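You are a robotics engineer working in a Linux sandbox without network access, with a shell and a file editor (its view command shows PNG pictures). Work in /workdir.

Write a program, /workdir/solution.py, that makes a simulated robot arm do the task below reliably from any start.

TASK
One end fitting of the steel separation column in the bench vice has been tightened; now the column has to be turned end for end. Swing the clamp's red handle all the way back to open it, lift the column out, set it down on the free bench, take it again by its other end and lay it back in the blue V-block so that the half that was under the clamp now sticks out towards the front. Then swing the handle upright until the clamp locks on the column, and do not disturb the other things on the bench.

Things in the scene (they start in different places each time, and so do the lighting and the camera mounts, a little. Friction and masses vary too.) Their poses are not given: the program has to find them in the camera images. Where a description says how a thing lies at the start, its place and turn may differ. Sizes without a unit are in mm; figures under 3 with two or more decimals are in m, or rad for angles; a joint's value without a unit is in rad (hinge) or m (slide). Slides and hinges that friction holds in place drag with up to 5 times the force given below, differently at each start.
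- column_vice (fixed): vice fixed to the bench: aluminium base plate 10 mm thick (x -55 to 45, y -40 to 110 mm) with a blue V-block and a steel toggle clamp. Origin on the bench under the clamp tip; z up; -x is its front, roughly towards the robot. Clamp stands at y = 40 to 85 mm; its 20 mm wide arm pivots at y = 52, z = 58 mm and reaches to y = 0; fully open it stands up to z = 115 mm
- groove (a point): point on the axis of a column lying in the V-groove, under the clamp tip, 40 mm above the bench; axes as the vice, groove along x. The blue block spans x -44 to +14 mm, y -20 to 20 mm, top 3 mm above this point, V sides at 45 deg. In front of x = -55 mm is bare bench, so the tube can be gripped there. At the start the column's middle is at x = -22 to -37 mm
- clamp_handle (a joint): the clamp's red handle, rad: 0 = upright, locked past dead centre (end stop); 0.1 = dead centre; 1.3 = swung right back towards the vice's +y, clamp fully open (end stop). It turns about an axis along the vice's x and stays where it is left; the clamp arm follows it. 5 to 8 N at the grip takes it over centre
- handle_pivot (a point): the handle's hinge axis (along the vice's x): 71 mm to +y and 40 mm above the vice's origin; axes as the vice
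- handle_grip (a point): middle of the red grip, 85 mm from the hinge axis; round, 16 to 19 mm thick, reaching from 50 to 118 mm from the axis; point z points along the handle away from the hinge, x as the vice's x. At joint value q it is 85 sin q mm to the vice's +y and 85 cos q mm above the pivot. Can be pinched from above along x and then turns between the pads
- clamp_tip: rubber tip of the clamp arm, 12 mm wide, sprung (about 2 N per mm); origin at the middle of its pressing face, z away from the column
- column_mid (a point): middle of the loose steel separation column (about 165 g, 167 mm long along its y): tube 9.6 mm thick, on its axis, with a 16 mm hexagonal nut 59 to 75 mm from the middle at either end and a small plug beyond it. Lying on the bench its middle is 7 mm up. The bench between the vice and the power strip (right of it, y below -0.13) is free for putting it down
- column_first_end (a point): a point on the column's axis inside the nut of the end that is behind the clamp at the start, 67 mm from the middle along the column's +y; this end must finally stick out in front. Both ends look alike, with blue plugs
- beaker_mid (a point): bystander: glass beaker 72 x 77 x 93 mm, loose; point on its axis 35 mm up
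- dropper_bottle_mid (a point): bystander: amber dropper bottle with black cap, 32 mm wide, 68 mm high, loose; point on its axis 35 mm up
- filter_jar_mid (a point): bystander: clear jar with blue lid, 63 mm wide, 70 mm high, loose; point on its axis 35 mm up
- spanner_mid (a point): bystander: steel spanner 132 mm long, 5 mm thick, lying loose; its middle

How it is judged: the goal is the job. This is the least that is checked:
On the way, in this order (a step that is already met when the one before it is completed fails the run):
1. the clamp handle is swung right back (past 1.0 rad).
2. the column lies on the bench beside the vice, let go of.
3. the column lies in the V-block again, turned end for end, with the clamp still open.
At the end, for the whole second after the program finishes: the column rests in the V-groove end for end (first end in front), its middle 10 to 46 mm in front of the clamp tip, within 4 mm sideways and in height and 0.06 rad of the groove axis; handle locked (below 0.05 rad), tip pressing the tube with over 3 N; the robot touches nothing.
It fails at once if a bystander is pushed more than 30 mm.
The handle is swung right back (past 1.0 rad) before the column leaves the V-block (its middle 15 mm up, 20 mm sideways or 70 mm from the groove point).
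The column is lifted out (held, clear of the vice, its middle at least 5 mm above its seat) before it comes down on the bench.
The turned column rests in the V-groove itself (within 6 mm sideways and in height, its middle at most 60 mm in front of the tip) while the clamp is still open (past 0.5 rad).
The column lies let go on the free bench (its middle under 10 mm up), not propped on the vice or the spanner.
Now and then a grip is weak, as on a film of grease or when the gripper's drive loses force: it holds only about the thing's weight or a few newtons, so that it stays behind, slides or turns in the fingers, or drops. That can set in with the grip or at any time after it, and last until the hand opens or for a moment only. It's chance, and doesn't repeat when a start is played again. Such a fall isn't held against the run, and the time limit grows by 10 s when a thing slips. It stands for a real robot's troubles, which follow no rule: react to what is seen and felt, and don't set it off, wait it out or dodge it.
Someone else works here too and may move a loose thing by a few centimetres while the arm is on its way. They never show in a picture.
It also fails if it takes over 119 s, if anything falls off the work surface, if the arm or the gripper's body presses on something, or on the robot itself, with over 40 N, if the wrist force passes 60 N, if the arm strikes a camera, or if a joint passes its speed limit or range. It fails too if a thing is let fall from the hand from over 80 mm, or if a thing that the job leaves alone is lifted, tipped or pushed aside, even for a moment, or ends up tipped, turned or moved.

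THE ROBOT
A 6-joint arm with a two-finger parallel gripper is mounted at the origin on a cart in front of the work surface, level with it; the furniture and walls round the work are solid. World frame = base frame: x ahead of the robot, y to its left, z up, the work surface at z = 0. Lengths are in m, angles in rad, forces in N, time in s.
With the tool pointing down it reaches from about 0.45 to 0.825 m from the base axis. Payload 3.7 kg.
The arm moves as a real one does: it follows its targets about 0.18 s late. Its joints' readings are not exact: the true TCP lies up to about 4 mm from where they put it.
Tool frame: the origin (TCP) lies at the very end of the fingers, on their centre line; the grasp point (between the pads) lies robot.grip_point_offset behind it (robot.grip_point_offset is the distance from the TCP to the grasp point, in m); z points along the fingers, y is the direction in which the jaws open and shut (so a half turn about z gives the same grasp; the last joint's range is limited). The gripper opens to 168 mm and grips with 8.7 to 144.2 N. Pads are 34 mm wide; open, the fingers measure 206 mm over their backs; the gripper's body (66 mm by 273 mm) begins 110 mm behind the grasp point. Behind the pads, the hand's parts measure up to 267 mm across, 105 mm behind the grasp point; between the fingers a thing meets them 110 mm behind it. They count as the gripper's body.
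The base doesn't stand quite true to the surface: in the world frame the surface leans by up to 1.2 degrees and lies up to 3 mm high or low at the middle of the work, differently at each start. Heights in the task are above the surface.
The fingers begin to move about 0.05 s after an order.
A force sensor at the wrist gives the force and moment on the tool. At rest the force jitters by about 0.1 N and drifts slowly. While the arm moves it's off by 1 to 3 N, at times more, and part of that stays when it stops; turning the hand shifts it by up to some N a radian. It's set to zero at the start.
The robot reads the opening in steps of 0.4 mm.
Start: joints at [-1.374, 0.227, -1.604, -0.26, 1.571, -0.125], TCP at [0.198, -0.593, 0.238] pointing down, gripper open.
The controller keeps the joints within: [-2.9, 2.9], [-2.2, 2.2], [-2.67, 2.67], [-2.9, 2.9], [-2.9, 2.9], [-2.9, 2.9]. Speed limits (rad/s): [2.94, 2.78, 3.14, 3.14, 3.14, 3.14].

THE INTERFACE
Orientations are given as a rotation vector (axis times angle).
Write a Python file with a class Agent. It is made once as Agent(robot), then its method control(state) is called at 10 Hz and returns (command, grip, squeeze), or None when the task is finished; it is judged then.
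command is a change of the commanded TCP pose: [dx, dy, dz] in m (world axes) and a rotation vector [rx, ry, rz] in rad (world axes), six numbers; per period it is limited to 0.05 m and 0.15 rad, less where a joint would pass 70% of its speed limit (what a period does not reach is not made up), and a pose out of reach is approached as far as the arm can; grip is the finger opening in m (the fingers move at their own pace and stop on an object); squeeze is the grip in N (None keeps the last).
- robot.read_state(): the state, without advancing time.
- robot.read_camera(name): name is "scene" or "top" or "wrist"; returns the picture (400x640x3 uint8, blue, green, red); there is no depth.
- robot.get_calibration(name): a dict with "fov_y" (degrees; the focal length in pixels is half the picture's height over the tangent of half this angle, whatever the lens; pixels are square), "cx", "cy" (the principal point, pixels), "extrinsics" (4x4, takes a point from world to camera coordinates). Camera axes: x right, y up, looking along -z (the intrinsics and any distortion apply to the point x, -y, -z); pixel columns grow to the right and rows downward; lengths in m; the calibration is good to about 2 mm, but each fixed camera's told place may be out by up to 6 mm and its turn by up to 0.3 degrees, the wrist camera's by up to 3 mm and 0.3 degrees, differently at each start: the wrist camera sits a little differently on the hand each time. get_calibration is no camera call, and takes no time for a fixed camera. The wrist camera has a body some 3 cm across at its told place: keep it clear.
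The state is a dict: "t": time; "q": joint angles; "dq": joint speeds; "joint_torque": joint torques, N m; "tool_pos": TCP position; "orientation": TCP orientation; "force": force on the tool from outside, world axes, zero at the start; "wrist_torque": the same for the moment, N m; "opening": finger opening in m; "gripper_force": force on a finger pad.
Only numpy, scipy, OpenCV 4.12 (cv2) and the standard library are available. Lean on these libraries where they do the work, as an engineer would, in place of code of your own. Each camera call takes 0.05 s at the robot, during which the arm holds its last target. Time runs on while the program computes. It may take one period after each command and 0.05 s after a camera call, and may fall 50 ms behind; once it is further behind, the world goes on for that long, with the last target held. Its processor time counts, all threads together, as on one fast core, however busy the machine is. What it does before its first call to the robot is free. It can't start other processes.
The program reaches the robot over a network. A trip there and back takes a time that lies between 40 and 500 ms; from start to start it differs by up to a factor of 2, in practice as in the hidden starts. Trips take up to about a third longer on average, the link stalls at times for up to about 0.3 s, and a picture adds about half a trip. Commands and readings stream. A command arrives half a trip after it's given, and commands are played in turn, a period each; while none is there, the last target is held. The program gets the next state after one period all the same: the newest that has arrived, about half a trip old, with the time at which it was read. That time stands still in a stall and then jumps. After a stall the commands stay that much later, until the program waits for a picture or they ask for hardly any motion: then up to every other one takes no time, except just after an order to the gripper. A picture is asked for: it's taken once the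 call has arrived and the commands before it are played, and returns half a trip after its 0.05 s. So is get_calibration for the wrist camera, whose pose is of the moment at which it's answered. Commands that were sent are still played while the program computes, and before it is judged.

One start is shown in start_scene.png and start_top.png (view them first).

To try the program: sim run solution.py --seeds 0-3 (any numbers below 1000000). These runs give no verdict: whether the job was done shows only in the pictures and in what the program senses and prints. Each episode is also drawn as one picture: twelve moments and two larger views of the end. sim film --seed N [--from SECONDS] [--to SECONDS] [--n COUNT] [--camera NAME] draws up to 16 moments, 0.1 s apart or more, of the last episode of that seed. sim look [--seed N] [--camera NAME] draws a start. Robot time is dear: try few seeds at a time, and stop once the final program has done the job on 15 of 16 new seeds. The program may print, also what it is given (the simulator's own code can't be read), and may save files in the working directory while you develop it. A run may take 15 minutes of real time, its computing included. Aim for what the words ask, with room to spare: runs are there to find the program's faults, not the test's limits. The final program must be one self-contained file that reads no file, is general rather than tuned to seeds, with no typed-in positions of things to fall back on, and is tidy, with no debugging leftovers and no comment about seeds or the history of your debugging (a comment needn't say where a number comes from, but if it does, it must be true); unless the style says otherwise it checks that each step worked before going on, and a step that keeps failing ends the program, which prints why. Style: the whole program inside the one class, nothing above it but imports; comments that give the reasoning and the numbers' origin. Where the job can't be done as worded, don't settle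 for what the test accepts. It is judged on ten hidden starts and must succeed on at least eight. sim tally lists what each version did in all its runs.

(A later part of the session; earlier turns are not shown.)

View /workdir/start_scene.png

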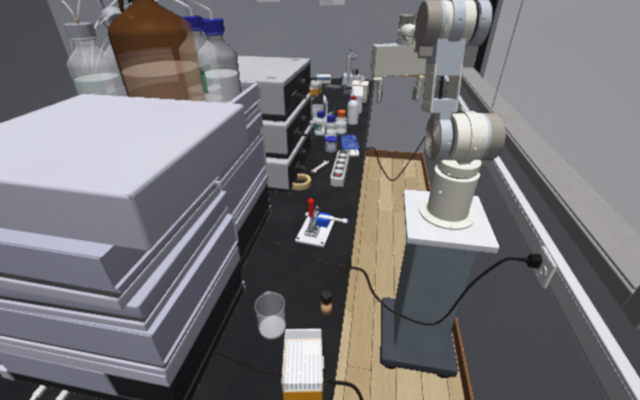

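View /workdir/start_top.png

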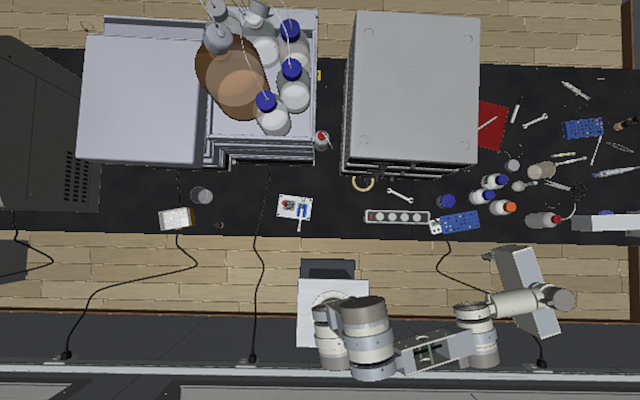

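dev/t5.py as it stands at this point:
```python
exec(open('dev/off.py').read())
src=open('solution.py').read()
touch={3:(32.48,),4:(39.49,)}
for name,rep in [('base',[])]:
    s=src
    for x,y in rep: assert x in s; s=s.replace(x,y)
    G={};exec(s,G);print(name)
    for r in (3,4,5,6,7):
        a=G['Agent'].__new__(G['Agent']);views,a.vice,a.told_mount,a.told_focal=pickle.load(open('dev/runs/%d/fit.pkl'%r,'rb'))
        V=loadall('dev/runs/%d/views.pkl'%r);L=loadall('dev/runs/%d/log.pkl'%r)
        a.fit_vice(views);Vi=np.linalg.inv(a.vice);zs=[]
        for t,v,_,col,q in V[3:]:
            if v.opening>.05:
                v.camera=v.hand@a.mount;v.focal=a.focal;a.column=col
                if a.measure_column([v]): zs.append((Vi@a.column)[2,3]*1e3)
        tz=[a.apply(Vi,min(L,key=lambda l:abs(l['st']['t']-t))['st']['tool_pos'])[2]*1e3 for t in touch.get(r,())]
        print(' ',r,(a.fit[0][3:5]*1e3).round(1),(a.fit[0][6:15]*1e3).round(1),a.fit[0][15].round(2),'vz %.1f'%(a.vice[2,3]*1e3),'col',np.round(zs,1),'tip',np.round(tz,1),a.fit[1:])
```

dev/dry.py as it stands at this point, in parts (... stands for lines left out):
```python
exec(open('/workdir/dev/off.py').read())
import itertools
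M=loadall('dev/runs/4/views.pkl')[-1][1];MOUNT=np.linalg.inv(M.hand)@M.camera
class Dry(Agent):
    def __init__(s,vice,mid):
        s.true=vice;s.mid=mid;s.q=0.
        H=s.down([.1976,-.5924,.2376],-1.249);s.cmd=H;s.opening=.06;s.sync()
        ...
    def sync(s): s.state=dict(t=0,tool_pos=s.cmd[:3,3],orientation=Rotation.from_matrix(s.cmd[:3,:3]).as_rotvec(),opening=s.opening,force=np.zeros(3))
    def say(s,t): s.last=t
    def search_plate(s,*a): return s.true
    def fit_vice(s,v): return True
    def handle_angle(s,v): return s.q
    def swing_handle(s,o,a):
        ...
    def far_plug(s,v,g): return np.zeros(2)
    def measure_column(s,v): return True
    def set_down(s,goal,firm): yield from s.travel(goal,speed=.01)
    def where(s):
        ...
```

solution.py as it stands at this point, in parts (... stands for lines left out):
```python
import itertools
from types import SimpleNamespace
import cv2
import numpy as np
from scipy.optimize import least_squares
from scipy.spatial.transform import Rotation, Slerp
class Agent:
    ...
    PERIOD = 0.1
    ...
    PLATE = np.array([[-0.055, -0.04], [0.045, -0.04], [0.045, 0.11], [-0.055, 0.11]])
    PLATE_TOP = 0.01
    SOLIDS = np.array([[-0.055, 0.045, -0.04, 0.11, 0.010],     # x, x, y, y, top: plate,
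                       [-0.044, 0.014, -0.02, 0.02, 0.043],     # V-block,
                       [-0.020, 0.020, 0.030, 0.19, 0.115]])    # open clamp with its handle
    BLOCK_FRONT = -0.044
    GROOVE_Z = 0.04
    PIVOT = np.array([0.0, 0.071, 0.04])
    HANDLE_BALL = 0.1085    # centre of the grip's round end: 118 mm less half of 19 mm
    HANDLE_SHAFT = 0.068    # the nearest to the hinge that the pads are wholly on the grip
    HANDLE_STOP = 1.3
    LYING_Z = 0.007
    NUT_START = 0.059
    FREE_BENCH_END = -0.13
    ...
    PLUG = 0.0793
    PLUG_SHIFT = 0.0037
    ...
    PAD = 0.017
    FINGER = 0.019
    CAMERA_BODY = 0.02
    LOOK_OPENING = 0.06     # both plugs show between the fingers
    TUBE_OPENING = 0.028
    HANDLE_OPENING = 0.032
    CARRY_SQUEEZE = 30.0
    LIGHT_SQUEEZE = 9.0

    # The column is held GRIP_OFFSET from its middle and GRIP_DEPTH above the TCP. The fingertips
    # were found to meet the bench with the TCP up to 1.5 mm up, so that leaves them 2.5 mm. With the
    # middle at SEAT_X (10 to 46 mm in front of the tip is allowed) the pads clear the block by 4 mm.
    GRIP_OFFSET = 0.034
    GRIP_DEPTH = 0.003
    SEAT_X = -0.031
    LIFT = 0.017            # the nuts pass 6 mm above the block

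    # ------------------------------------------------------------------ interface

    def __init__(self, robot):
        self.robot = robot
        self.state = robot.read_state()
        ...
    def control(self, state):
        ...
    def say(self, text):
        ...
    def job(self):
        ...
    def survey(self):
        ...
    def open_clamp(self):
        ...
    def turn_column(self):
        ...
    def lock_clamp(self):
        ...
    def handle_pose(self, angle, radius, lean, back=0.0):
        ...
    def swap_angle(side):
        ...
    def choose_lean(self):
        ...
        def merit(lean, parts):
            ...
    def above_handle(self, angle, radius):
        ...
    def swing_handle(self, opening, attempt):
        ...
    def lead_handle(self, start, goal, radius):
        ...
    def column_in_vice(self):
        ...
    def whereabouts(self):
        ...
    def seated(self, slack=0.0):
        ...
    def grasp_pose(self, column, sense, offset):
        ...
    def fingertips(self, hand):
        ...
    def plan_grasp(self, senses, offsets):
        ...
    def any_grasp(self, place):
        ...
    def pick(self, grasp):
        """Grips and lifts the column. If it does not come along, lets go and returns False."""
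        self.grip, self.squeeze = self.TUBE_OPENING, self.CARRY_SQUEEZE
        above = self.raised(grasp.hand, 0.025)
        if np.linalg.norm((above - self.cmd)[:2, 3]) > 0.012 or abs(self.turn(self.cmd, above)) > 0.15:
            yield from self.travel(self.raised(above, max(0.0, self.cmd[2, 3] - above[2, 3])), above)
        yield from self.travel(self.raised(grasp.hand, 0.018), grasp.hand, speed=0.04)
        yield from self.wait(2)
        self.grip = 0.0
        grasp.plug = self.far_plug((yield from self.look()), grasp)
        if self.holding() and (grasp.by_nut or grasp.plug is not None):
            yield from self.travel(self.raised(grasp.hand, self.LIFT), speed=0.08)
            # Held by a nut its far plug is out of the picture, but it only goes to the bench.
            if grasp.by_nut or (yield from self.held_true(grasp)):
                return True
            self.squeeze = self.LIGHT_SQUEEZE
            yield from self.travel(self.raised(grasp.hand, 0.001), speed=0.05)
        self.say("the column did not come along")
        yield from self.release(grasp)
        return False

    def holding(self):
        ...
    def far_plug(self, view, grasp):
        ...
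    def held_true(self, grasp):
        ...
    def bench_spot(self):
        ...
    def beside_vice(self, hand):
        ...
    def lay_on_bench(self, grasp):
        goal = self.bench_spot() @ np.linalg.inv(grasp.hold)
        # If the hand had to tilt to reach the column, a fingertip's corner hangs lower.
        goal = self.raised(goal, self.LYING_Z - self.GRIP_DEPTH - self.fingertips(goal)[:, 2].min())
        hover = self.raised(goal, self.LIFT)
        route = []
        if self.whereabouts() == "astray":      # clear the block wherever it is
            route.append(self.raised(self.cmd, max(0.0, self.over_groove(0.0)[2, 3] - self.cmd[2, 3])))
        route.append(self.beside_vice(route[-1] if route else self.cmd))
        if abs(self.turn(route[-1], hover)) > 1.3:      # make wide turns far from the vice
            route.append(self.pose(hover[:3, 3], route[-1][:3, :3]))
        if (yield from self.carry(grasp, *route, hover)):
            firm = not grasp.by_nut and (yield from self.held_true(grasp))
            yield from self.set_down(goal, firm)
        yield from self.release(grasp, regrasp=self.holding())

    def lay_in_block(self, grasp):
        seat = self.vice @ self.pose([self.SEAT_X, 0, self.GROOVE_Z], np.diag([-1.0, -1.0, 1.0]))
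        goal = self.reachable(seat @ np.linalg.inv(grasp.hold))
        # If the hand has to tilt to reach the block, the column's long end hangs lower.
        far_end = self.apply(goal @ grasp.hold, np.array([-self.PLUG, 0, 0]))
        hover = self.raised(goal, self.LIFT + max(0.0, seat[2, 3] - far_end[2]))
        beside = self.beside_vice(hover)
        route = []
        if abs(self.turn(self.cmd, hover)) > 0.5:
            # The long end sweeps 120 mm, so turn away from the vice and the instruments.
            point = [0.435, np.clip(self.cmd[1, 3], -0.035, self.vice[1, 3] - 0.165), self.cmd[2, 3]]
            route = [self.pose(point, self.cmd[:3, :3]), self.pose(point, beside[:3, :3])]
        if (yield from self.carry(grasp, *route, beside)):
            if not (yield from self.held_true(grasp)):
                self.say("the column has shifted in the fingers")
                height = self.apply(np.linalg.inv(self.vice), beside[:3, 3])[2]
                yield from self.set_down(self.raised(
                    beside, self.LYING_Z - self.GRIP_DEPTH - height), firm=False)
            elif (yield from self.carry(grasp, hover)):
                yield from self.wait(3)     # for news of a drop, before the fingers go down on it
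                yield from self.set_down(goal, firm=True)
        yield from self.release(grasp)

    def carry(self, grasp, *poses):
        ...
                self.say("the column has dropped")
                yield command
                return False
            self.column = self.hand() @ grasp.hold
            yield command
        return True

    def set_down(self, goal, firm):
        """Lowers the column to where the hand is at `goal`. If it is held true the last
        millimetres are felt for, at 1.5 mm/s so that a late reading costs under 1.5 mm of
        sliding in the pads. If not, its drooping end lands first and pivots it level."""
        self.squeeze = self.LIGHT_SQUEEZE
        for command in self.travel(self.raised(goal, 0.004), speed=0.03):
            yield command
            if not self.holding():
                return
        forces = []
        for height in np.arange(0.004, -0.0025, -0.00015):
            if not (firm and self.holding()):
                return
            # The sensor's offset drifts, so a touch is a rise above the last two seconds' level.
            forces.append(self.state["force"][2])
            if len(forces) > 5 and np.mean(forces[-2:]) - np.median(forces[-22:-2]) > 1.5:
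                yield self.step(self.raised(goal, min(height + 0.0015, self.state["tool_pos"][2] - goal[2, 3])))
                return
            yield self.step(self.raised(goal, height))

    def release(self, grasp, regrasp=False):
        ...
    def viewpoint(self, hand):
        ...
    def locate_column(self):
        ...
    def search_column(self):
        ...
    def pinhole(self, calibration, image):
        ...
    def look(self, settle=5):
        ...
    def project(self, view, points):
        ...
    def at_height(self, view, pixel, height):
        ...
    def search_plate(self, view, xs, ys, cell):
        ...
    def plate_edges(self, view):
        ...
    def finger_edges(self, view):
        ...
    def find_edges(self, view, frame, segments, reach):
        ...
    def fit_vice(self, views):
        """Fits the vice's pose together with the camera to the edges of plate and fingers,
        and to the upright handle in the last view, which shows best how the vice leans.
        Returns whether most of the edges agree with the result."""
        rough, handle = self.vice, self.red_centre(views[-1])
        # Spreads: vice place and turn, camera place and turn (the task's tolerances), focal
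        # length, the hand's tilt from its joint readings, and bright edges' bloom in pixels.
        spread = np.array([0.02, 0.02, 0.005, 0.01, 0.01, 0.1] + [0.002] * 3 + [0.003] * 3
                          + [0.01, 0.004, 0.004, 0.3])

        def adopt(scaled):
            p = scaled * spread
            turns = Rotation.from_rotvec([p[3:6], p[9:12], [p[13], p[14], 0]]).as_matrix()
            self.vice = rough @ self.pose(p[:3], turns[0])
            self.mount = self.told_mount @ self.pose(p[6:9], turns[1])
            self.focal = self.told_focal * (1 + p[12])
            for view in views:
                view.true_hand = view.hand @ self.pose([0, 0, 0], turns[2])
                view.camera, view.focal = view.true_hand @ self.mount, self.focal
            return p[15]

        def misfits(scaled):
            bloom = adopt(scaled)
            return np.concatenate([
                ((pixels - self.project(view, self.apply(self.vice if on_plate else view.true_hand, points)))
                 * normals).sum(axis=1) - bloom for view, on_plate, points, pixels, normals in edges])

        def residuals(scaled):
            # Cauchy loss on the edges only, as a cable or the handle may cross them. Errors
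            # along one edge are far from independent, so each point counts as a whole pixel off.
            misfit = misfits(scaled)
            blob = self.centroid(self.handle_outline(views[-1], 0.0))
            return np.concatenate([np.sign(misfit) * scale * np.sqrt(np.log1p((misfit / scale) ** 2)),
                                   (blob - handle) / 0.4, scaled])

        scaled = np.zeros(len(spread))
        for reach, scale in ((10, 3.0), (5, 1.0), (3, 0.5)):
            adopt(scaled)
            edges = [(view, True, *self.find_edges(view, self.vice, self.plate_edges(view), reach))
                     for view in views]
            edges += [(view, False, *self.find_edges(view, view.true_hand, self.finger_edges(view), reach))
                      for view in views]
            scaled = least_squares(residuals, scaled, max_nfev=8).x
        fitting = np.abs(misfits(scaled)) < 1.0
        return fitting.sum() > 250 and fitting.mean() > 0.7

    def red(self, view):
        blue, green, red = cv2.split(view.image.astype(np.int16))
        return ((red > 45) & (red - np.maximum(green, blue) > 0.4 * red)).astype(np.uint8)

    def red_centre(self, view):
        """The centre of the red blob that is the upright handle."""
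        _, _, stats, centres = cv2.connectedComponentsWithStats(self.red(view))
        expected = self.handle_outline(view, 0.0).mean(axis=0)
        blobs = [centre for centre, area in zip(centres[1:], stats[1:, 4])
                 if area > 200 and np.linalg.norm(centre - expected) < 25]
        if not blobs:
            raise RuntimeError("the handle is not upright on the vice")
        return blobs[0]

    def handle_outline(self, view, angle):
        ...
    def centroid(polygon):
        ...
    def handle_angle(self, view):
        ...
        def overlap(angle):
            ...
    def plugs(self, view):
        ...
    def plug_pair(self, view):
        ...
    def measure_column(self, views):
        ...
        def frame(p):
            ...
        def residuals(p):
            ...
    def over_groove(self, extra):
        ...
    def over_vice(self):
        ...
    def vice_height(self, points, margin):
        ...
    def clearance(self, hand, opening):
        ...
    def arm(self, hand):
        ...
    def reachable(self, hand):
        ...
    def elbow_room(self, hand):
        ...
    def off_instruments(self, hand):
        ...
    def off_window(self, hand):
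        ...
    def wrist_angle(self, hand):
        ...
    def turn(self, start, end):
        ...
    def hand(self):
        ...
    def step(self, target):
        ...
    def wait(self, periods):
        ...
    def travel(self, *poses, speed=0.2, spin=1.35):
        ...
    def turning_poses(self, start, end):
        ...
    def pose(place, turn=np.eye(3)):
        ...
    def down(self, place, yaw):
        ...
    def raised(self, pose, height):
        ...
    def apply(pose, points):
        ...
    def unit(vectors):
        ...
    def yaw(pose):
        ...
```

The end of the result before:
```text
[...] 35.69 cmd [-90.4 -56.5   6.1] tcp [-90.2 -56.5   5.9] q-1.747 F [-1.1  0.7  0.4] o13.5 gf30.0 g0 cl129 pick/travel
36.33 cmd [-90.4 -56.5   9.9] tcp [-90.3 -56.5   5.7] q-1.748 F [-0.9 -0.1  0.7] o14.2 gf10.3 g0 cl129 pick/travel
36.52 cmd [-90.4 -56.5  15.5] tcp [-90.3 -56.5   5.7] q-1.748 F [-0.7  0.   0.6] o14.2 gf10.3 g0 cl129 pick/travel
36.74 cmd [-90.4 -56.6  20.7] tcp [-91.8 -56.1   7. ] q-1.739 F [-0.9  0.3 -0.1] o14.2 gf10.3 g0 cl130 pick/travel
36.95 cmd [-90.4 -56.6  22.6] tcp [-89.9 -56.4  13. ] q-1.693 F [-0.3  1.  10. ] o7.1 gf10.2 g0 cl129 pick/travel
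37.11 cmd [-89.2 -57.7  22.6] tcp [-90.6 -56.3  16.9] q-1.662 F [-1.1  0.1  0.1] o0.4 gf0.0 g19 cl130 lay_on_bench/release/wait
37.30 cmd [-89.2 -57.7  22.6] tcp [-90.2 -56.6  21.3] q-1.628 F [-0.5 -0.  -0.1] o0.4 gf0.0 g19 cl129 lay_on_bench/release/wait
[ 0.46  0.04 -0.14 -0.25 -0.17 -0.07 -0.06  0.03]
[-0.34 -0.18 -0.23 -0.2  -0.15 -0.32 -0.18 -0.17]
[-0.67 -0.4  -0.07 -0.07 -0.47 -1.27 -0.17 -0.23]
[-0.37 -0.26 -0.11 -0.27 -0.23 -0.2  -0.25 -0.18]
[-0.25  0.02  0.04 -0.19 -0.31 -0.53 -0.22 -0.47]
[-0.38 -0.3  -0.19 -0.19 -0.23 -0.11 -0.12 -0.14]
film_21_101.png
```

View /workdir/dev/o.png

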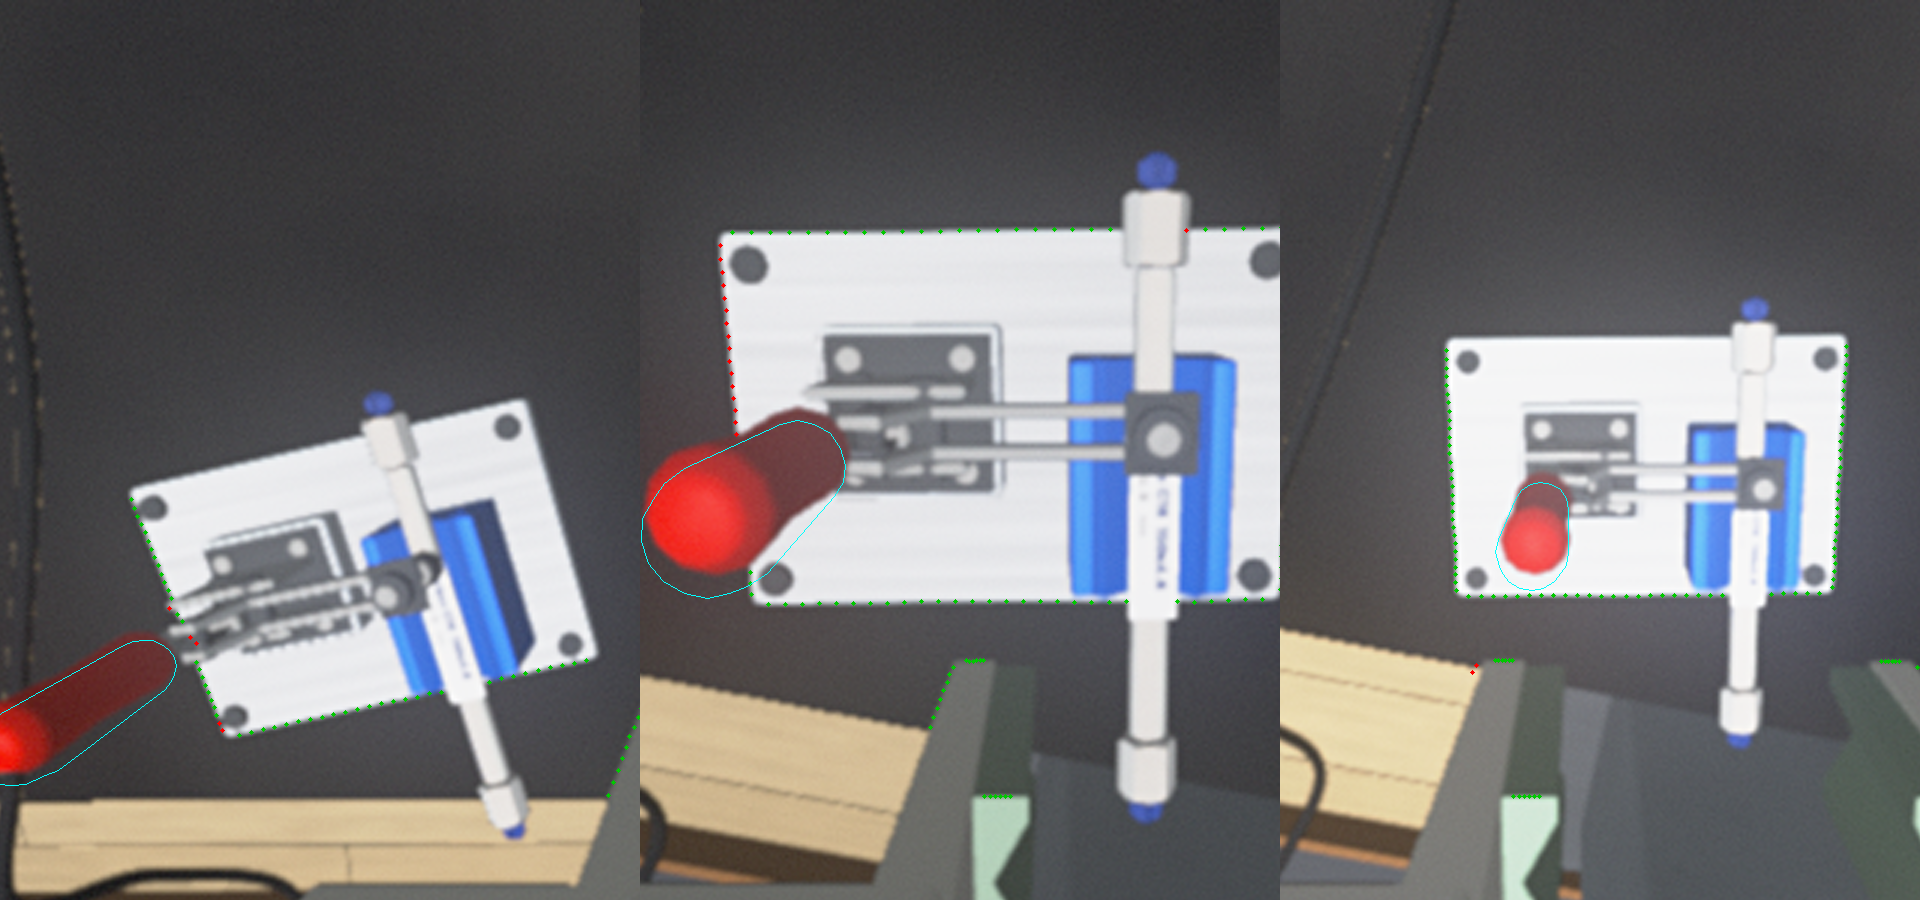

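```bash
cd /workdir; cp solution.py dev/old.py; python3 - <<'E'
exec(open('dev/ed.py').read());e=Ed()
e.between("    def red(self","    def red_centre",'''    def red(self, view):
        """Where the picture is pure red, unlike wood or amber. Glare dulls the grip's shaded
        side, so a blob's edge is put at half of the strongest red nearby."""
        blue, green, red = cv2.split(cv2.GaussianBlur(view.image, (3, 3), 0.7).astype(np.float32))
        chroma = red - np.maximum(green, blue)
        return ((chroma > 15) & (chroma > 0.5 * cv2.dilate(chroma, np.ones((5, 5))))
                & (np.abs(green - blue) < 0.4 * chroma)).astype(np.uint8)

''')
e.r("""            self.squeeze = self.LIGHT_SQUEEZE
            yield from self.travel(self.raised(grasp.hand, 0.001), speed=0.05)
""","""            yield from self.lower(grasp.hand, self.SLIP_GAP)
""")
e.r("    LIFT = 0.017 ","""    # A slipping column is let go this much short of its rest: should it fall out first, the
    # fingers snap shut, and lower down they would strike it before the reading tells.
    SLIP_GAP = 0.01
    LIFT = 0.017 """)
e.r("""            firm = not grasp.by_nut and (yield from self.held_true(grasp))
            yield from self.set_down(goal, firm)
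""","""            if grasp.by_nut or (yield from self.held_true(grasp)):
                yield from self.set_down(goal)
            else:
                self.say("the column has shifted in the fingers")
                yield from self.lower(goal, self.SLIP_GAP)
""")
e.r("""                yield from self.set_down(self.raised(
                    beside, self.LYING_Z - self.GRIP_DEPTH - height), firm=False)
""","""                yield from self.lower(self.raised(beside, self.LYING_Z - self.GRIP_DEPTH - height), self.SLIP_GAP)
""")
e.r("self.set_down(goal, firm=True)","self.set_down(goal)")
e.between("    def set_down(","            # The sensor's offset",'''    def lower(self, goal, gap):
        """Lowers the hand to `gap` above the goal, as long as it holds the column. It holds it
        lightly, so that a drooping end that lands first just pivots the column level."""
        self.squeeze = self.LIGHT_SQUEEZE
        if self.holding():
            for command in self.travel(self.raised(goal, gap), speed=0.03):
                yield command
                if not self.holding():
                    return

    def set_down(self, goal):
        """Puts the column down where the hand is at `goal`. The last millimetres are felt for,
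        at 1.5 mm/s, so that a late reading costs under 1.5 mm of sliding in the pads."""
        yield from self.lower(goal, 0.004)
        forces = []
        for height in np.arange(0.004, -0.002, -0.00015):
            if not self.holding():
                return
''')
e.r("if grasp.by_nut or (yield from self.held_true(grasp)):\n                yield from self.set_down(goal)","if grasp.by_nut:\n                yield from self.lower(goal, 0.003)\n            elif (yield from self.held_true(grasp)):\n                yield from self.set_down(goal)")
e.save()
E
sed -i 's/def set_down(s,goal,firm)/def set_down(s,goal)/' dev/dry.py
cat > dev/t5.py <<'E'
exec(open('dev/off.py').read())
import os
for f in sys.argv[1:]:
    G={};exec(open(f).read(),G);print(f)
    for r in sorted(map(int,os.listdir('dev/runs'))):
        if r<3 or r in(8,10,12): continue
        a=G['Agent'].__new__(G['Agent']);views,a.vice,a.told_mount,a.told_focal=pickle.load(open('dev/runs/%d/fit.pkl'%r,'rb'))
        V=loadall('dev/runs/%d/views.pkl'%r)
        a.fit_vice(views);Vi=np.linalg.inv(a.vice);zs=[];hs=[]
        for t,v,_,col,q in V[3:]:
            v.camera=v.hand@a.mount;v.focal=a.focal;a.column=col
            if .05<v.opening<.1 and a.measure_column([v]): zs.append((Vi@a.column)[2,3]*1e3)
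        for v in(V[3][1],V[-1][1]):
            try: hs.append(a.handle_angle(v))
            except RuntimeError: pass
        print(' ',r,(a.vice[:2,2]*1e3).round(1),'f %.4f'%(a.focal/a.told_focal),'col',np.round(zs,1),'handle',np.round(hs,3))
E
python3 dev/t5.py dev/old.py solution.py; python3 - <<'E'
exec(open('/workdir/dev/off.py').read())
a=blank()
for r in (14,15,16):
  print([(round(t,1),min(a.plugs(v),key=lambda p:p[1]).round(1).tolist()) for t,v,*_ in loadall('dev/runs/%d/views.pkl'%r) if v.opening<.02])
print([(round(l['st']['t'],1),round(l['st']['gripper_force'],1)) for l in loadall('dev/runs/15/log.pkl') if l['grip']==0 and l['st']['opening']<.012 and 8.9<abs(l['st']['gripper_force'])<28 and l['sq']==30])
E
```

```text
dev/old.py
  3 [  2.  -12.6] f 1.0126 col [40.4  8.  41.2 40.2] handle [1.286 0.   ]
  4 [21.2  3. ] f 1.0101 col [39.9  7.  40.6 39.1] handle [1.27  0.002]
  5 [-14.2  -4.7] f 1.0133 col [40.2  7.6 40.9 39.6] handle [1.265 0.021]
  6 [12.2 -7.8] f 1.0093 col [39.6  6.4 40.  39.4] handle [ 1.303 -0.001]
  7 [ 4.5 12.9] f 1.0085 col [39.4  6.6 40.1 39.1] handle [1.297 0.   ]
  9 [22.2  5.6] f 1.0130 col [40.   7.5  7.4 40.7] handle [1.279 1.279]
  11 [-6.4 -0.2] f 1.0093 col [40.   6.4 40.3 40.  39.4] handle [ 1.298 -0.   ]
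  13 [-0.2  7.1] f 1.0129 col [39.8  7.5  7.4  6.8  7.8  7.   7.2 40.7 40.1] handle [ 1.285 -0.003]
  14 [ 5.2 -9.4] f 1.0092 col [39.5  6.7 39.6 39.4] handle [ 1.303 -0.001]
  15 [-29.5  -1.7] f 1.0077 col [40.6  4.8  7.6 41.6 41.8] handle [ 1.372 -0.005]
  16 [16.6  3.9] f 1.0111 col [38.8  6.3 39.4 38.7] handle [ 1.292 -0.   ]
  17 [-15.5   7.4] f 1.0101 col [40.   7.4] handle [1.286]
solution.py
  3 [  2.5 -11.2] f 1.0127 col [40.3  7.6 41.1 40.1] handle [ 1.3   -0.002]
  4 [20.7  2.9] f 1.0102 col [40.   7.  40.7 39.2] handle [1.292 0.001]
  5 [-15.   -4.3] f 1.0134 col [40.3  7.5 40.9 39.7] handle [1.285 0.02 ]
  6 [12.4 -7.3] f 1.0093 col [39.5  6.2 40.  39.4] handle [ 1.311 -0.   ]
  7 [ 5.  12.5] f 1.0085 col [39.4  6.7 40.1 39.1] handle [1.309 0.001]
  9 [23.   5.8] f 1.0131 col [39.9  7.6  7.4 40.6] handle [1.288 1.289]
  11 [-6.4 -0.2] f 1.0093 col [40.   6.4 40.3 40.  39.4] handle [1.318 0.   ]
  13 [0.7 7. ] f 1.0129 col [39.8  7.5  7.4  6.8  7.9  7.   7.2 40.6 40. ] handle [ 1.291 -0.001]
  14 [ 5.3 -9. ] f 1.0091 col [39.5  6.5 39.5 39.4] handle [1.312 0.   ]
  15 [-1.  -0.4] f 1.0124 col [39.7  7.5  7.4 40.1 39.3] handle [ 1.31  -0.004]
  16 [16.1  4.2] f 1.0111 col [38.9  6.2 39.4 38.7] handle [ 1.308 -0.001]
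  17 [-15.3   7.5] f 1.0101 col [40.   7.4] handle [1.301]
[(25.6, [355.2, 53.1]), (27.1, [355.3, 53.2]), (29.2, [355.3, 53.4]), (41.1, [355.2, 61.1]), (42.5, [355.3, 61.1]), (46.5, [355.3, 61.0])]
[(25.5, [360.1, 54.5]), (27.0, [359.7, 54.7]), (29.5, [359.8, 54.6]), (42.6, [359.1, 65.7]), (44.1, [359.2, 65.7]), (47.6, [356.4, 68.9]), (54.5, [358.3, 66.6]), (56.0, [358.2, 66.7]), (57.4, [358.2, 66.7])]
[(26.3, [356.2, 58.2]), (27.9, [356.5, 58.2]), (30.2, [356.5, 58.2]), (42.5, [356.4, 66.2]), (44.1, [356.5, 66.2]), (48.3, [356.5, 66.1])]
[(45.4, 13.0)]
```

```bash
cd /workdir; python3 - <<'E'
exec(open('dev/ed.py').read());e=Ed()
e.r("+ [0.01, 0.004, 0.004, 0.3]","+ [0.004, 0.004, 0.004, 0.3]")
e.r("            self.focal = self.told_focal * (1 + p[12])\n","            self.focal = self.told_focal * (1.011 + p[12])      # fitted freely, it came out 1.1% long\n")
e.save()
E
cat solution.py
```

```text
import itertools
from types import SimpleNamespace

import cv2
import numpy as np
from scipy.optimize import least_squares
from scipy.spatial.transform import Rotation, Slerp


class Agent:
    """Turns the separation column end for end in its vice.

    The job is a generator that yields one command a period. Poses are 4x4 matrices, lengths
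    in m. The top camera only finds the vice; all else is measured with the wrist camera, whose
    mount is calibrated on the fingers. The arm is stiff (60 N/mm measured against the bench)
    and its readings come late, so whatever may touch something rigid is held lightly: the
    fingers then give way before the wrist force is anywhere near its limit.
    """

    PERIOD = 0.1

    # The vice in its own frame and the column, from the task's description.
    PLATE = np.array([[-0.055, -0.04], [0.045, -0.04], [0.045, 0.11], [-0.055, 0.11]])
    PLATE_TOP = 0.01
    SOLIDS = np.array([[-0.055, 0.045, -0.04, 0.11, 0.010],     # x, x, y, y, top: plate,
                       [-0.044, 0.014, -0.02, 0.02, 0.043],     # V-block,
                       [-0.020, 0.020, 0.030, 0.19, 0.115]])    # open clamp with its handle
    BLOCK_FRONT = -0.044
    GROOVE_Z = 0.04
    PIVOT = np.array([0.0, 0.071, 0.04])
    HANDLE_BALL = 0.1085    # centre of the grip's round end: 118 mm less half of 19 mm
    HANDLE_SHAFT = 0.068    # the nearest to the hinge that the pads are wholly on the grip
    HANDLE_STOP = 1.3
    LYING_Z = 0.007
    NUT_START = 0.059
    FREE_BENCH_END = -0.13

    # A plug's blob lies PLUG from the column's middle; seen over its nut, whose shoulder hides
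    # the inner part, it seems further out by PLUG_SHIFT times the tangent of the viewing angle.
    PLUG = 0.0793
    PLUG_SHIFT = 0.0037

    # The hand. Pad and finger sizes are the task's.
    PAD = 0.017
    FINGER = 0.019
    CAMERA_BODY = 0.02
    LOOK_OPENING = 0.06     # both plugs show between the fingers
    TUBE_OPENING = 0.028
    HANDLE_OPENING = 0.032
    CARRY_SQUEEZE = 30.0
    LIGHT_SQUEEZE = 9.0

    # The column is held GRIP_OFFSET from its middle and GRIP_DEPTH above the TCP. The fingertips
    # were found to meet the bench with the TCP up to 1.5 mm up, so that leaves them 2.5 mm. With the
    # middle at SEAT_X (10 to 46 mm in front of the tip is allowed) the pads clear the block by 4 mm.
    GRIP_OFFSET = 0.034
    GRIP_DEPTH = 0.003
    SEAT_X = -0.031
    # A slipping column is let go this much short of its rest: should it fall out first, the
    # fingers snap shut, and lower down they would strike it before the reading tells.
    SLIP_GAP = 0.01
    LIFT = 0.017            # the nuts pass 6 mm above the block

    # ------------------------------------------------------------------ interface

    def __init__(self, robot):
        self.robot = robot
        self.state = robot.read_state()
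        self.cmd = self.hand()
        self.grip, self.squeeze = self.LOOK_OPENING, self.LIGHT_SQUEEZE
        self.vice = None
        self.column = None      # its frame: origin at the middle, x towards the first end
        self.steps = self.job()

    def control(self, state):
        self.state = state
        try:
            return next(self.steps), self.grip, self.squeeze
        except StopIteration:
            self.say("done")
        except RuntimeError as reason:
            self.say(f"giving up: {reason}")
        return None

    def say(self, text):
        print(f"{self.state['t']:5.1f} s  {text}")

    # ------------------------------------------------------------------ the job

    def job(self):
        yield from self.survey()
        yield from self.open_clamp()
        yield from self.turn_column()
        yield from self.lock_clamp()

    def survey(self):
        """Finds the vice, then fits it and the camera from three views at different ranges."""
        top = self.pinhole(self.robot.get_calibration("top"), self.robot.read_camera("top"))
        self.vice = self.search_plate(top, (0.33, 0.66), (self.FREE_BENCH_END, 0.55), 0.004)
        told = self.pinhole(self.robot.get_calibration("wrist"), None)
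        self.told_mount, self.told_focal = np.linalg.inv(self.cmd) @ told.camera, told.focal
        self.mount, self.focal, self.centre = self.told_mount, told.focal, told.centre

        # Swing round over the front of the bench, well above the things on it.
        y = self.vice[1, 3] - 0.15
        yield from self.travel(self.down([0.395, -0.22, 0.18], -0.5),
                               self.down([0.43, y, 0.16], 0.0), speed=0.35)
        views = [(yield from self.look(settle=8))]
        x, y = self.vice[:2, 3]
        self.vice = self.search_plate(views[0], (x - 0.11, x + 0.11), (y - 0.11, y + 0.17), 0.002)
        for _ in range(2):
            yield from self.travel(self.over_groove(0.05), self.over_groove(0.0))
            views.append((yield from self.look(settle=7)))
            yield from self.travel(self.over_groove(0.06), self.over_vice())
            views.append((yield from self.look(settle=7)))
            # Commands are changes, and the pose they started from was read with the arm sagging.
            self.cmd = views[-1].hand
            if self.fit_vice(views):
                break
        else:
            raise RuntimeError("the vice's outline does not match its pictures")
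        self.column = self.vice @ self.pose([self.SEAT_X, 0, self.GROOVE_Z])
        self.handle = self.handle_angle(views[-1])
        self.lean = self.choose_lean()
        self.say(f"vice at {self.vice[:3, 3].round(4)}, yaw {self.yaw(self.vice):.3f}")

    def open_clamp(self):
        for attempt in range(4):
            yield from self.swing_handle(True, attempt)
            yield from self.travel(self.over_vice(), self.over_groove(0.05), self.over_groove(0.0))
            self.view = yield from self.look()
            self.handle = self.handle_angle(self.view)
            self.say(f"handle at {self.handle:.3f} rad")
            if self.handle > self.HANDLE_STOP - 0.08:
                return
            yield from self.travel(self.over_groove(0.06), self.over_vice())
        raise RuntimeError("the handle does not swing back")

    def turn_column(self):
        """Looks where the column is and makes the move that follows from that, until it is
        seated the other way round. A slip just leads to one more round."""
        rested = False
        for _ in range(9):
            yield from self.locate_column()
            place = self.whereabouts()
            local = self.column_in_vice()
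            self.say(f"column: {place}, middle {local[:3, 3].round(4)} in the vice's frame")
            rested = rested or place == "bench"
            if rested and self.seated():
                return
            if place == "groove":       # which fixes all but its place along the axis
                sense = np.sign(local[0, 0])
                self.column = self.vice @ self.pose([local[0, 3], 0, self.GROOVE_Z], np.diag([sense, sense, 1]))
            # Only a hold on the first half, on the bench, can lay it in the block turned.
            grasp = self.plan_grasp((-1,), (self.GRIP_OFFSET,)) if place == "bench" else None
            direct = grasp is not None
            grasp = grasp or self.any_grasp(place)
            if (yield from self.pick(grasp)):
                yield from (self.lay_in_block(grasp) if direct else self.lay_on_bench(grasp))
        raise RuntimeError("the column keeps slipping or will not stay in the groove")

    def lock_clamp(self):
        yield from self.travel(self.over_groove(0.06), self.over_vice())
        for attempt in range(4):
            yield from self.swing_handle(False, attempt)
            yield from self.travel(self.over_vice())
            view = yield from self.look()
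            self.handle = self.handle_angle(view)
            self.say(f"handle at {self.handle:.3f} rad")
            if self.handle < 0.035:
                if not (self.measure_column([view]) and self.seated(slack=0.003)):
                    raise RuntimeError("the clamp is locked but the column is not seen in its seat")
                return
        raise RuntimeError("the clamp does not lock")

    # ------------------------------------------------------------------ the handle

    def handle_pose(self, angle, radius, lean, back=0.0):
        """The hand pinching the handle `radius` from its hinge, drawn back along the fingers
        by `back`.

        With no lean the jaws shut along the vice's x. To keep the long gripper body off the
        instruments the hand is rolled about the handle's own axis, which leaves the handle flat
        between the pads, and tilted about the jaws' axis, about which the handle turns anyway.
        """
        upright_roll, open_roll, side = lean
        roll = np.interp(angle, [0, self.swap_angle(side)], [upright_roll, open_roll])
        s, c = np.sin(angle), np.cos(angle)
        y = self.vice[:3, :3] @ [np.cos(roll), -np.sin(roll) * c, np.sin(roll) * s]
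        z = np.array([np.tan(roll), np.tan(side), -1.0])
        z = self.unit(z - y * (y @ z))
        grip = self.apply(self.vice, self.PIVOT + radius * np.array([0, s, c]))
        return self.pose(grip + z * (self.robot.grip_point_offset - back),
                         np.column_stack([np.cross(y, z), y, z]))

    @staticmethod
    def swap_angle(side):
        """Where the pinch changes between the handle's round end and its shaft. Up to 0.9 rad
        fingertips at the end stay above the 93 mm beaker; and the shaft must cross the pads at
        about that angle to lie on both their ridges, which a tilted hand has sooner."""
        return 0.9 - 0.8 * side

    def choose_lean(self):
        """The least lean that keeps the hand 16 mm off the instruments over the whole swing,
        since leaning brings the body's other end down towards the bystanders."""
        def merit(lean, parts):
            swap = self.swap_angle(lean[2])
            pinches = [(part * swap, self.HANDLE_BALL) for part in parts]
            pinches += [(swap, self.HANDLE_SHAFT), (self.HANDLE_STOP + 0.05, self.HANDLE_SHAFT)]
            room = min(self.clearance(self.handle_pose(*pinch, lean), self.HANDLE_OPENING)
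                       for pinch in pinches)
            return min(room, 0.016) - 0.015 * (lean[1] + 0.4 * lean[2]) - 0.003 * lean[0]

        whole_swing = (0.0, 0.33, 0.67, 1.0)
        leans = []
        for side in (0.0, 0.2, 0.4):
            lean = max(((roll, roll, side) for roll in np.arange(0, 0.7, 0.05)),
                       key=lambda lean: merit(lean, (1.0,)))
            leans.append(max(((roll, *lean[1:]) for roll in np.arange(0, 0.95, 0.05)),
                             key=lambda lean: merit(lean, whole_swing)))
        return max(leans, key=lambda lean: merit(lean, whole_swing))

    def above_handle(self, angle, radius):
        """Two poses leading away from a pinch: off the handle, then above all of the vice."""
        clear = self.handle_pose(angle, radius, self.lean, back=0.045)
        return clear, self.raised(clear, max(0.0, self.over_vice()[2, 3] + 0.01 - clear[2, 3]))

    def swing_handle(self, opening, attempt):
        """Swings the handle to an end stop and draws back.

        Near upright the pads' V-grooves catch on the handle's round end wherever it is pinched,
        so that end is what is held and led. Further back it comes down among the bystanders, and
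        the shaft is held instead. Along the swing the arm gives about 1 mm for 3 N, so the goal
        lies 3 mm beyond the stop. Each new attempt grips and pushes a little harder.
        """
        angle = np.clip(self.handle, 0.0, self.HANDLE_STOP)
        swap, beyond = self.swap_angle(self.lean[2]), 0.003 + 0.001 * attempt
        if opening:
            legs = [(self.HANDLE_BALL, swap), (self.HANDLE_SHAFT, self.HANDLE_STOP + beyond / self.HANDLE_SHAFT)]
            legs = legs[1:] if angle > swap - 0.05 else legs
        else:
            legs = [(self.HANDLE_SHAFT, swap), (self.HANDLE_BALL, -beyond / self.HANDLE_BALL)]
            legs = legs[1:] if angle < swap + 0.05 else legs
        self.grip, self.squeeze = self.HANDLE_OPENING, 14.0 + 2.0 * attempt
        route = self.above_handle(angle, legs[0][0])[::-1]
        for radius, goal in legs:
            yield from self.travel(*route, self.handle_pose(angle, radius, self.lean))
            route = ()
            angle = yield from self.lead_handle(angle, goal, radius)
            if angle != goal:
                self.say("the handle has slipped out or jams")
                break
        yield from self.travel(*self.above_handle(angle, radius))
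        self.grip = self.LOOK_OPENING

    def lead_handle(self, start, goal, radius):
        """Pinches, follows the arc and lets go. Returns the angle that the hand has got to."""
        yield from self.wait(2)
        self.grip = 0.0
        yield from self.wait(3)
        angle = start
        while angle != goal and self.state["opening"] > 0.008 and np.linalg.norm(self.state["force"]) < 40:
            # 0.5 rad/s at most, starting gently and creeping up to the goal.
            rate = min(0.05, 0.015 + 0.5 * abs(angle - start), 0.008 + 0.3 * abs(goal - angle))
            angle = goal if abs(goal - angle) <= rate else angle + rate * np.sign(goal - angle)
            yield self.step(self.handle_pose(angle, radius, self.lean))
        yield from self.wait(4 if angle == goal else 0)
        self.grip = self.HANDLE_OPENING
        yield from self.wait(2)
        return angle

    # ------------------------------------------------------------------ the column

    def column_in_vice(self):
        return np.linalg.inv(self.vice) @ self.column

    def whereabouts(self):
        local = self.column_in_vice()
        axis = self.apply(local, np.outer(np.linspace(-0.083, 0.083, 15), [1, 0, 0]))
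        if np.abs(axis[:, 1]).max() < 0.005 and abs(local[2, 3] - self.GROOVE_Z) < 0.005:
            return "groove"
        if self.vice_height(axis, 0.005).max() == 0 and local[2, 3] < self.LYING_Z + 0.009:
            return "bench"
        return "astray"

    def seated(self, slack=0.0):
        """In the groove, first end in front, 4 mm or more inside the range allowed."""
        local = self.column_in_vice()
        return (self.whereabouts() == "groove" and local[0, 0] < 0
                and -0.042 - slack < local[0, 3] < -0.014 + slack)

    def grasp_pose(self, column, sense, offset):
        """The hand on a column, `offset` short of its middle; the tool's x, and so the camera,
        points to the first end for sense 1 and to the other for sense -1."""
        return self.reachable(column @ self.pose([-sense * offset, 0, -self.GRIP_DEPTH],
                                                 np.diag([sense, -sense, -1.0])))

    def fingertips(self, hand):
        """Points of the vice's frame that cover the area swept by the closing fingers' tips."""
        width = self.TUBE_OPENING / 2 + self.FINGER
< truncated lines 301-671 >
... *self.find_edges(view, self.vice, self.plate_edges(view), reach))
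                     for view in views]
            edges += [(view, False, *self.find_edges(view, view.true_hand, self.finger_edges(view), reach))
                      for view in views]
            scaled = least_squares(residuals, scaled, max_nfev=8).x
        fitting = np.abs(misfits(scaled)) < 1.0
        return fitting.sum() > 250 and fitting.mean() > 0.7

    def red(self, view):
        """Where the picture is pure red, unlike wood or amber. Glare dulls the grip's shaded
        side, so a blob's edge is put at half of the strongest red nearby."""
        blue, green, red = cv2.split(cv2.GaussianBlur(view.image, (3, 3), 0.7).astype(np.float32))
        chroma = red - np.maximum(green, blue)
        return ((chroma > 15) & (chroma > 0.5 * cv2.dilate(chroma, np.ones((5, 5))))
                & (np.abs(green - blue) < 0.4 * chroma)).astype(np.uint8)

    def red_centre(self, view):
        """The centre of the red blob that is the upright handle."""
        _, _, stats, centres = cv2.connectedComponentsWithStats(self.red(view))
        expected = self.handle_outline(view, 0.0).mean(axis=0)
        blobs = [centre for centre, area in zip(centres[1:], stats[1:, 4])
                 if area > 200 and np.linalg.norm(centre - expected) < 25]
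        if not blobs:
            raise RuntimeError("the handle is not upright on the vice")
        return blobs[0]

    def handle_outline(self, view, angle):
        """The red grip's outline in a picture. Its profile was measured in wrist pictures."""
        along = np.array([0.051, 0.055, 0.098, 0.106, 0.113, 0.118, 0.1205])[:, None]
        radii = np.array([0.007, 0.0085, 0.009, 0.0095, 0.0083, 0.0055, 0.001])[:, None]
        ring = np.linspace(0, 2 * np.pi, 16, endpoint=False)
        grip = np.dstack([radii * np.cos(ring), radii * np.sin(ring), along + 0 * ring]).reshape(-1, 3)
        handle = self.vice @ self.pose(self.PIVOT, Rotation.from_euler("x", -angle).as_matrix())
        pixels = self.project(view, self.apply(handle, grip))
        return pixels[cv2.convexHull(pixels.astype(np.float32), returnPoints=False).ravel()]

    @staticmethod
    def centroid(polygon):
        following = np.roll(polygon, -1, axis=0)
        areas = polygon[:, 0] * following[:, 1] - polygon[:, 1] * following[:, 0]
        return areas @ (polygon + following) / (3 * areas.sum())

    def handle_angle(self, view):
        """The angle at which the grip's outline best matches the picture's red."""
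        mask = self.red(view)

        def overlap(angle):
            outline = np.round(self.handle_outline(view, angle) * 16).astype(np.int32)
            shape = cv2.fillConvexPoly(np.zeros_like(mask), outline, 1, shift=4)
            return cv2.countNonZero(shape & mask) / max(1, cv2.countNonZero(shape | mask))

        angle = max(np.arange(-0.05, 1.4, 0.05), key=overlap)
        angles = angle + np.arange(-0.06, 0.061, 0.005)
        scores = np.array([overlap(a) for a in angles])
        if scores.max() < 0.25:
            raise RuntimeError("the handle is not to be seen")
        return float(np.average(angles, weights=np.clip(scores / scores.max() - 0.97, 0, None)))

    def plugs(self, view):
        """Centres of small violet-blue blobs. The V-block's blue is greener: (G-R)/(B-R) is
        0.3 to 0.4 there and 0.2 at most on a plug, whatever grey it is blurred with."""
        blue, green, red = cv2.split(cv2.GaussianBlur(view.image, (3, 3), 0.7).astype(np.float32))
        chroma = blue - np.maximum(green, red)
        block = ((chroma > 20) & (green - red > 0.27 * (blue - red))).astype(np.uint8)
        block = cv2.dilate(cv2.erode(block, np.ones((4, 4))), np.ones((7, 7)))
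        count, labels, stats, _ = cv2.connectedComponentsWithStats(((chroma > 20) & (block == 0)).astype(np.uint8))
        found = []
        for label in range(1, count):
            left, top, width, height, area = stats[label]
            whole = top > 0 and left > 0 and left + width < labels.shape[1]
            if whole and area >= 12 and max(width, height) < 26:
                box = np.s_[top:top + height, left:left + width]
                weights = (chroma[box] - 15) * (labels[box] == label)
                if weights.max() > 20:
                    moments = cv2.moments(weights)
                    found.append(np.array([left + moments["m10"] / moments["m00"],
                                           top + moments["m01"] / moments["m00"]]))
        return found

    def plug_pair(self, view):
        """The pixels of the column's two plugs, the first end's first: two blobs about a
        column's length apart with bright metal between. The ends look alike, so the first is
        the one nearer to the direction in which it was last known to point."""
        grey = view.image.min(axis=2)
        pairs = []
        for a, b in itertools.combinations(self.plugs(view), 2):
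            ends = np.array([self.at_height(view, p, self.vice[2, 3] + 0.02) for p in (a, b)])
            span = ends[0] - ends[1]
            columns, rows = np.linspace(a, b, 24)[2:-2].round().astype(int).T
            metal = np.mean(grey[rows, columns] > 100)
            if (0.125 < np.linalg.norm(span) < 0.19 and metal > 0.55
                    and np.linalg.norm(ends.mean(axis=0) - self.column[:3, 3]) < 0.25):
                pairs.append((metal, (a, b) if span @ self.column[:3, 0] > 0 else (b, a)))
        return np.array(max(pairs, key=lambda pair: pair[0])[1]) if pairs else None

    def measure_column(self, views):
        """Fits the column's pose to its plugs. One view gives its range from its length but
        has to take it as level; two views give its slope too. Returns whether it was seen."""
        pairs = [self.plug_pair(view) for view in views]
        if any(pair is None for pair in pairs):
            return False

        def frame(p):
            return self.vice @ self.pose(p[:3], Rotation.from_euler("ZY", p[3:]).as_matrix())

        def residuals(p):
            column, misfits = frame(p), [[p[4] * (1000 if len(views) == 1 else 3)]]
            for view, pair in zip(views, pairs):
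                eye = self.apply(np.linalg.inv(column), view.camera[:3, 3])
                signs = np.array([1, -1])
                slant = np.maximum(0, self.PLUG - signs * eye[0]) / np.hypot(*eye[1:])
                ends = np.outer(signs * (self.PLUG + self.PLUG_SHIFT * slant), [1, 0, 0])
                misfits.append((self.project(view, self.apply(column, ends)) - pair).ravel())
            return np.concatenate(misfits)

        ends = self.apply(np.linalg.inv(self.vice), np.array(
            [self.at_height(views[0], p, self.vice[2, 3] + 0.02) for p in pairs[0]]))
        span = ends[0] - ends[1]
        fit = least_squares(residuals, [*ends.mean(axis=0), np.arctan2(span[1], span[0]), 0.0],
                            x_scale=[0.01, 0.01, 0.01, 0.1, 0.1])
        if np.abs(fit.fun).max() > 2.5 or not -0.004 < fit.x[2] < 0.07:
            return False
        self.column = frame(fit.x)
        return True

    # ------------------------------------------------------------------ workspace

    def over_groove(self, extra):
        """Above the tube's front part, fingertips 30 mm higher than for gripping it."""
        seat = self.vice @ self.pose([self.SEAT_X, 0, self.GROOVE_Z + 0.03 + extra])
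        return self.grasp_pose(seat, 1, self.GRIP_OFFSET)

    def over_vice(self):
        """The camera above the handle's hinge, the fingertips 25 mm higher than its end."""
        return self.off_window(self.vice @ self.down(
            [-self.mount[0, 3], self.PIVOT[1] + self.mount[1, 3], 0.185], 0.0))

    def vice_height(self, points, margin):
        """The height of the vice under these points of its frame; 0 beside it."""
        x0, x1, y0, y1, top = self.SOLIDS.T
        x, y = points[:, :1], points[:, 1:2]
        return (top * ((x > x0 - margin) & (x < x1 + margin)
                       & (y > y0 - margin) & (y < y1 + margin))).max(axis=1)

    def clearance(self, hand, opening):
        """How far fingers, gripper body and camera stay from the instruments behind the work.
        These are fixed furniture; their fronts were triangulated from wrist pictures."""
        width = opening / 2 + self.FINGER
        boxes = (((-self.PAD, self.PAD), (-width, width), (0.0, -0.116)),
                 ((-0.033, 0.033), np.linspace(-0.137, 0.137, 12), (-0.121, -0.2)),
                 [(c - self.CAMERA_BODY, c + self.CAMERA_BODY) for c in self.mount[:3, 3]])
        x, y, _ = self.apply(hand, np.array([p for box in boxes for p in itertools.product(*box)])).T
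        gaps = [0.657 - x]
        # Blocks that stand further out, by their distances in x and y: left, right, its knobs.
        for dx, dy in ((0.613 - x, 0.471 - y), (0.612 - x, y + 0.012), (0.563 - x, y + 0.115)):
            gaps.append(np.where((dx > 0) & (dy > 0), np.hypot(dx, dy), np.maximum(dx, dy)))
        return np.min(gaps)

    def arm(self, hand):
        """The angles of base, shoulder (from upright) and elbow (from straight) for a hand pose.
        The lengths were fitted to the robot's own readings of joints and TCP."""
        upper, fore, wrist_link, tool, offset, shoulder_z = 0.3346, 0.3257, 0.2302, 0.3134, 0.078, 0.3096
        wrist = hand[:3, 3] - tool * hand[:3, 2]
        base = np.arctan2(wrist[1], wrist[0]) - np.arcsin(offset / np.hypot(*wrist[:2]))
        out = np.array([np.cos(base), np.sin(base), 0.0])
        link = self.unit(np.array([-hand[2, 2], hand[:3, 2] @ out]))
        r, z = np.array([wrist @ out, wrist[2] - shoulder_z]) - wrist_link * link
        elbow = np.arccos(np.clip((r * r + z * z - upper ** 2 - fore ** 2) / (2 * upper * fore), -1, 1))
        return base, np.arctan2(r, z) - np.arctan2(fore * np.sin(elbow), upper + fore * np.cos(elbow)), elbow

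    def reachable(self, hand):
        """This pose, tilted towards the robot as far as it takes to keep the elbow 0.06 rad
        from its limit."""
        tilt = Rotation.from_rotvec(0.005 * self.unit(np.array([-hand[1, 3], hand[0, 3], 0.0]))).as_matrix()
        while self.arm(hand)[2] > 2.61:
            hand = self.pose(hand[:3, 3], tilt @ hand[:3, :3])
        return hand

    def elbow_room(self, hand):
        """How far the elbow is from the window behind the robot. Its housing, which stands out
        about 0.15 m to the left, touched with the base at 0.22 and the shoulder at -0.41 rad."""
        base, shoulder, _ = self.arm(hand)
        return 0.163 + 0.3346 * np.sin(shoulder) * np.cos(base) - 0.15 * max(0.0, np.sin(base))

    def off_instruments(self, hand):
        """This pose, drawn back until the hand has 40 mm of room, as far as the elbow allows."""
        hand = hand.copy()
        while self.clearance(hand, self.grip) < min(0.04, self.elbow_room(hand)) and self.arm(hand)[2] < 2.58:
            hand[0, 3] -= 0.003
        return hand

    def off_window(self, hand):
        """This pose, moved away from the robot until the elbow has 30 mm of room."""
        hand = hand.copy()
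        while self.elbow_room(hand) < 0.03:
            hand[0, 3] += 0.002
        return hand

    def wrist_angle(self, hand):
        """The last joint's angle for a hand pointing about downwards."""
        return (self.arm(hand)[0] - self.yaw(hand) + np.pi) % (2 * np.pi) - np.pi

    def turn(self, start, end):
        """The change of yaw between two poses, the way round that the last joint's range allows."""
        direct = self.yaw(end) - self.yaw(start)
        by_joint = self.wrist_angle(start) - self.wrist_angle(end)
        return direct + 2 * np.pi * np.round((by_joint - direct) / (2 * np.pi))

    # ------------------------------------------------------------------ motion

    def hand(self):
        return self.pose(self.state["tool_pos"], Rotation.from_rotvec(self.state["orientation"]).as_matrix())

    def step(self, target):
        command = np.concatenate([target[:3, 3] - self.cmd[:3, 3], Rotation.from_matrix(
            target[:3, :3] @ self.cmd[:3, :3].T).as_rotvec()])
        self.cmd = target
        return command

    def wait(self, periods):
        for _ in range(periods):
            yield np.zeros(6)

    def travel(self, *poses, speed=0.2, spin=1.35):
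        """Passes through the poses, rounding the corners by up to 2 cm. The path is averaged
        over 0.6 s, the period at which the arm rings, so that it arrives without overshoot."""
        keys = [self.cmd]
        for pose in poses:
            keys += [*self.turning_poses(keys[-1], pose), pose]
        keys = np.array(keys)
        places, turns = keys[:, :3, 3], Rotation.from_matrix(keys[:, :3, :3])
        spans = np.maximum(np.linalg.norm(np.diff(places, axis=0), axis=1) / speed,
                           (turns[1:] * turns[:-1].inv()).magnitude() / spin)
        times = np.concatenate([[0], np.cumsum(spans + 1e-4)])
        weights = np.array([1, 2, 2, 2, 2, 2, 1]) / 12
        ticks = np.linspace(0, times[-1], int(np.ceil(times[-1] / self.PERIOD)) + 1)
        ticks = np.pad(ticks, (5, 6), "edge")
        path = np.column_stack([np.interp(ticks, times, axis) for axis in places.T])
        attitudes = Slerp(times, turns)(ticks)
        for i in range(len(ticks) - 6):
            yield self.step(self.pose(weights @ path[i:i + 7], attitudes[i:i + 7].mean(weights).as_matrix()))

    def turning_poses(self, start, end):
        """Poses every 0.3 rad of yaw between two others, each drawn back towards the robot as
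        far as it takes for the ends of the gripper's body to swing past the instruments."""
        turn = self.turn(start, end)
        first, last = Rotation.from_matrix([start[:3, :3], end[:3, :3]])
        tilt = (Rotation.from_euler("z", -turn) * last * first.inv()).as_rotvec()
        poses = []
        for part in np.linspace(0, 1, int(abs(turn) / 0.3) + 2)[1:-1]:
            attitude = Rotation.from_euler("z", part * turn) * Rotation.from_rotvec(part * tilt) * first
            pose = self.pose(start[:3, 3] + part * (end[:3, 3] - start[:3, 3]), attitude.as_matrix())
            poses.append(self.off_instruments(pose))
        return poses

    # ------------------------------------------------------------------ geometry

    @staticmethod
    def pose(place, turn=np.eye(3)):
        matrix = np.eye(4)
        matrix[:3, :3], matrix[:3, 3] = turn, place
        return matrix

    def down(self, place, yaw):
        return self.pose(place, Rotation.from_euler("xz", [np.pi, yaw]).as_matrix())

    def raised(self, pose, height):
        return self.pose(pose[:3, 3] + [0, 0, height], pose[:3, :3])

    @staticmethod
    def apply(pose, points):
        return points @ pose[:3, :3].T + pose[:3, 3]

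    @staticmethod
    def unit(vectors):
        return vectors / np.linalg.norm(vectors, axis=-1, keepdims=True)

    @staticmethod
    def yaw(pose):
        return np.arctan2(pose[1, 0], pose[0, 0])
```

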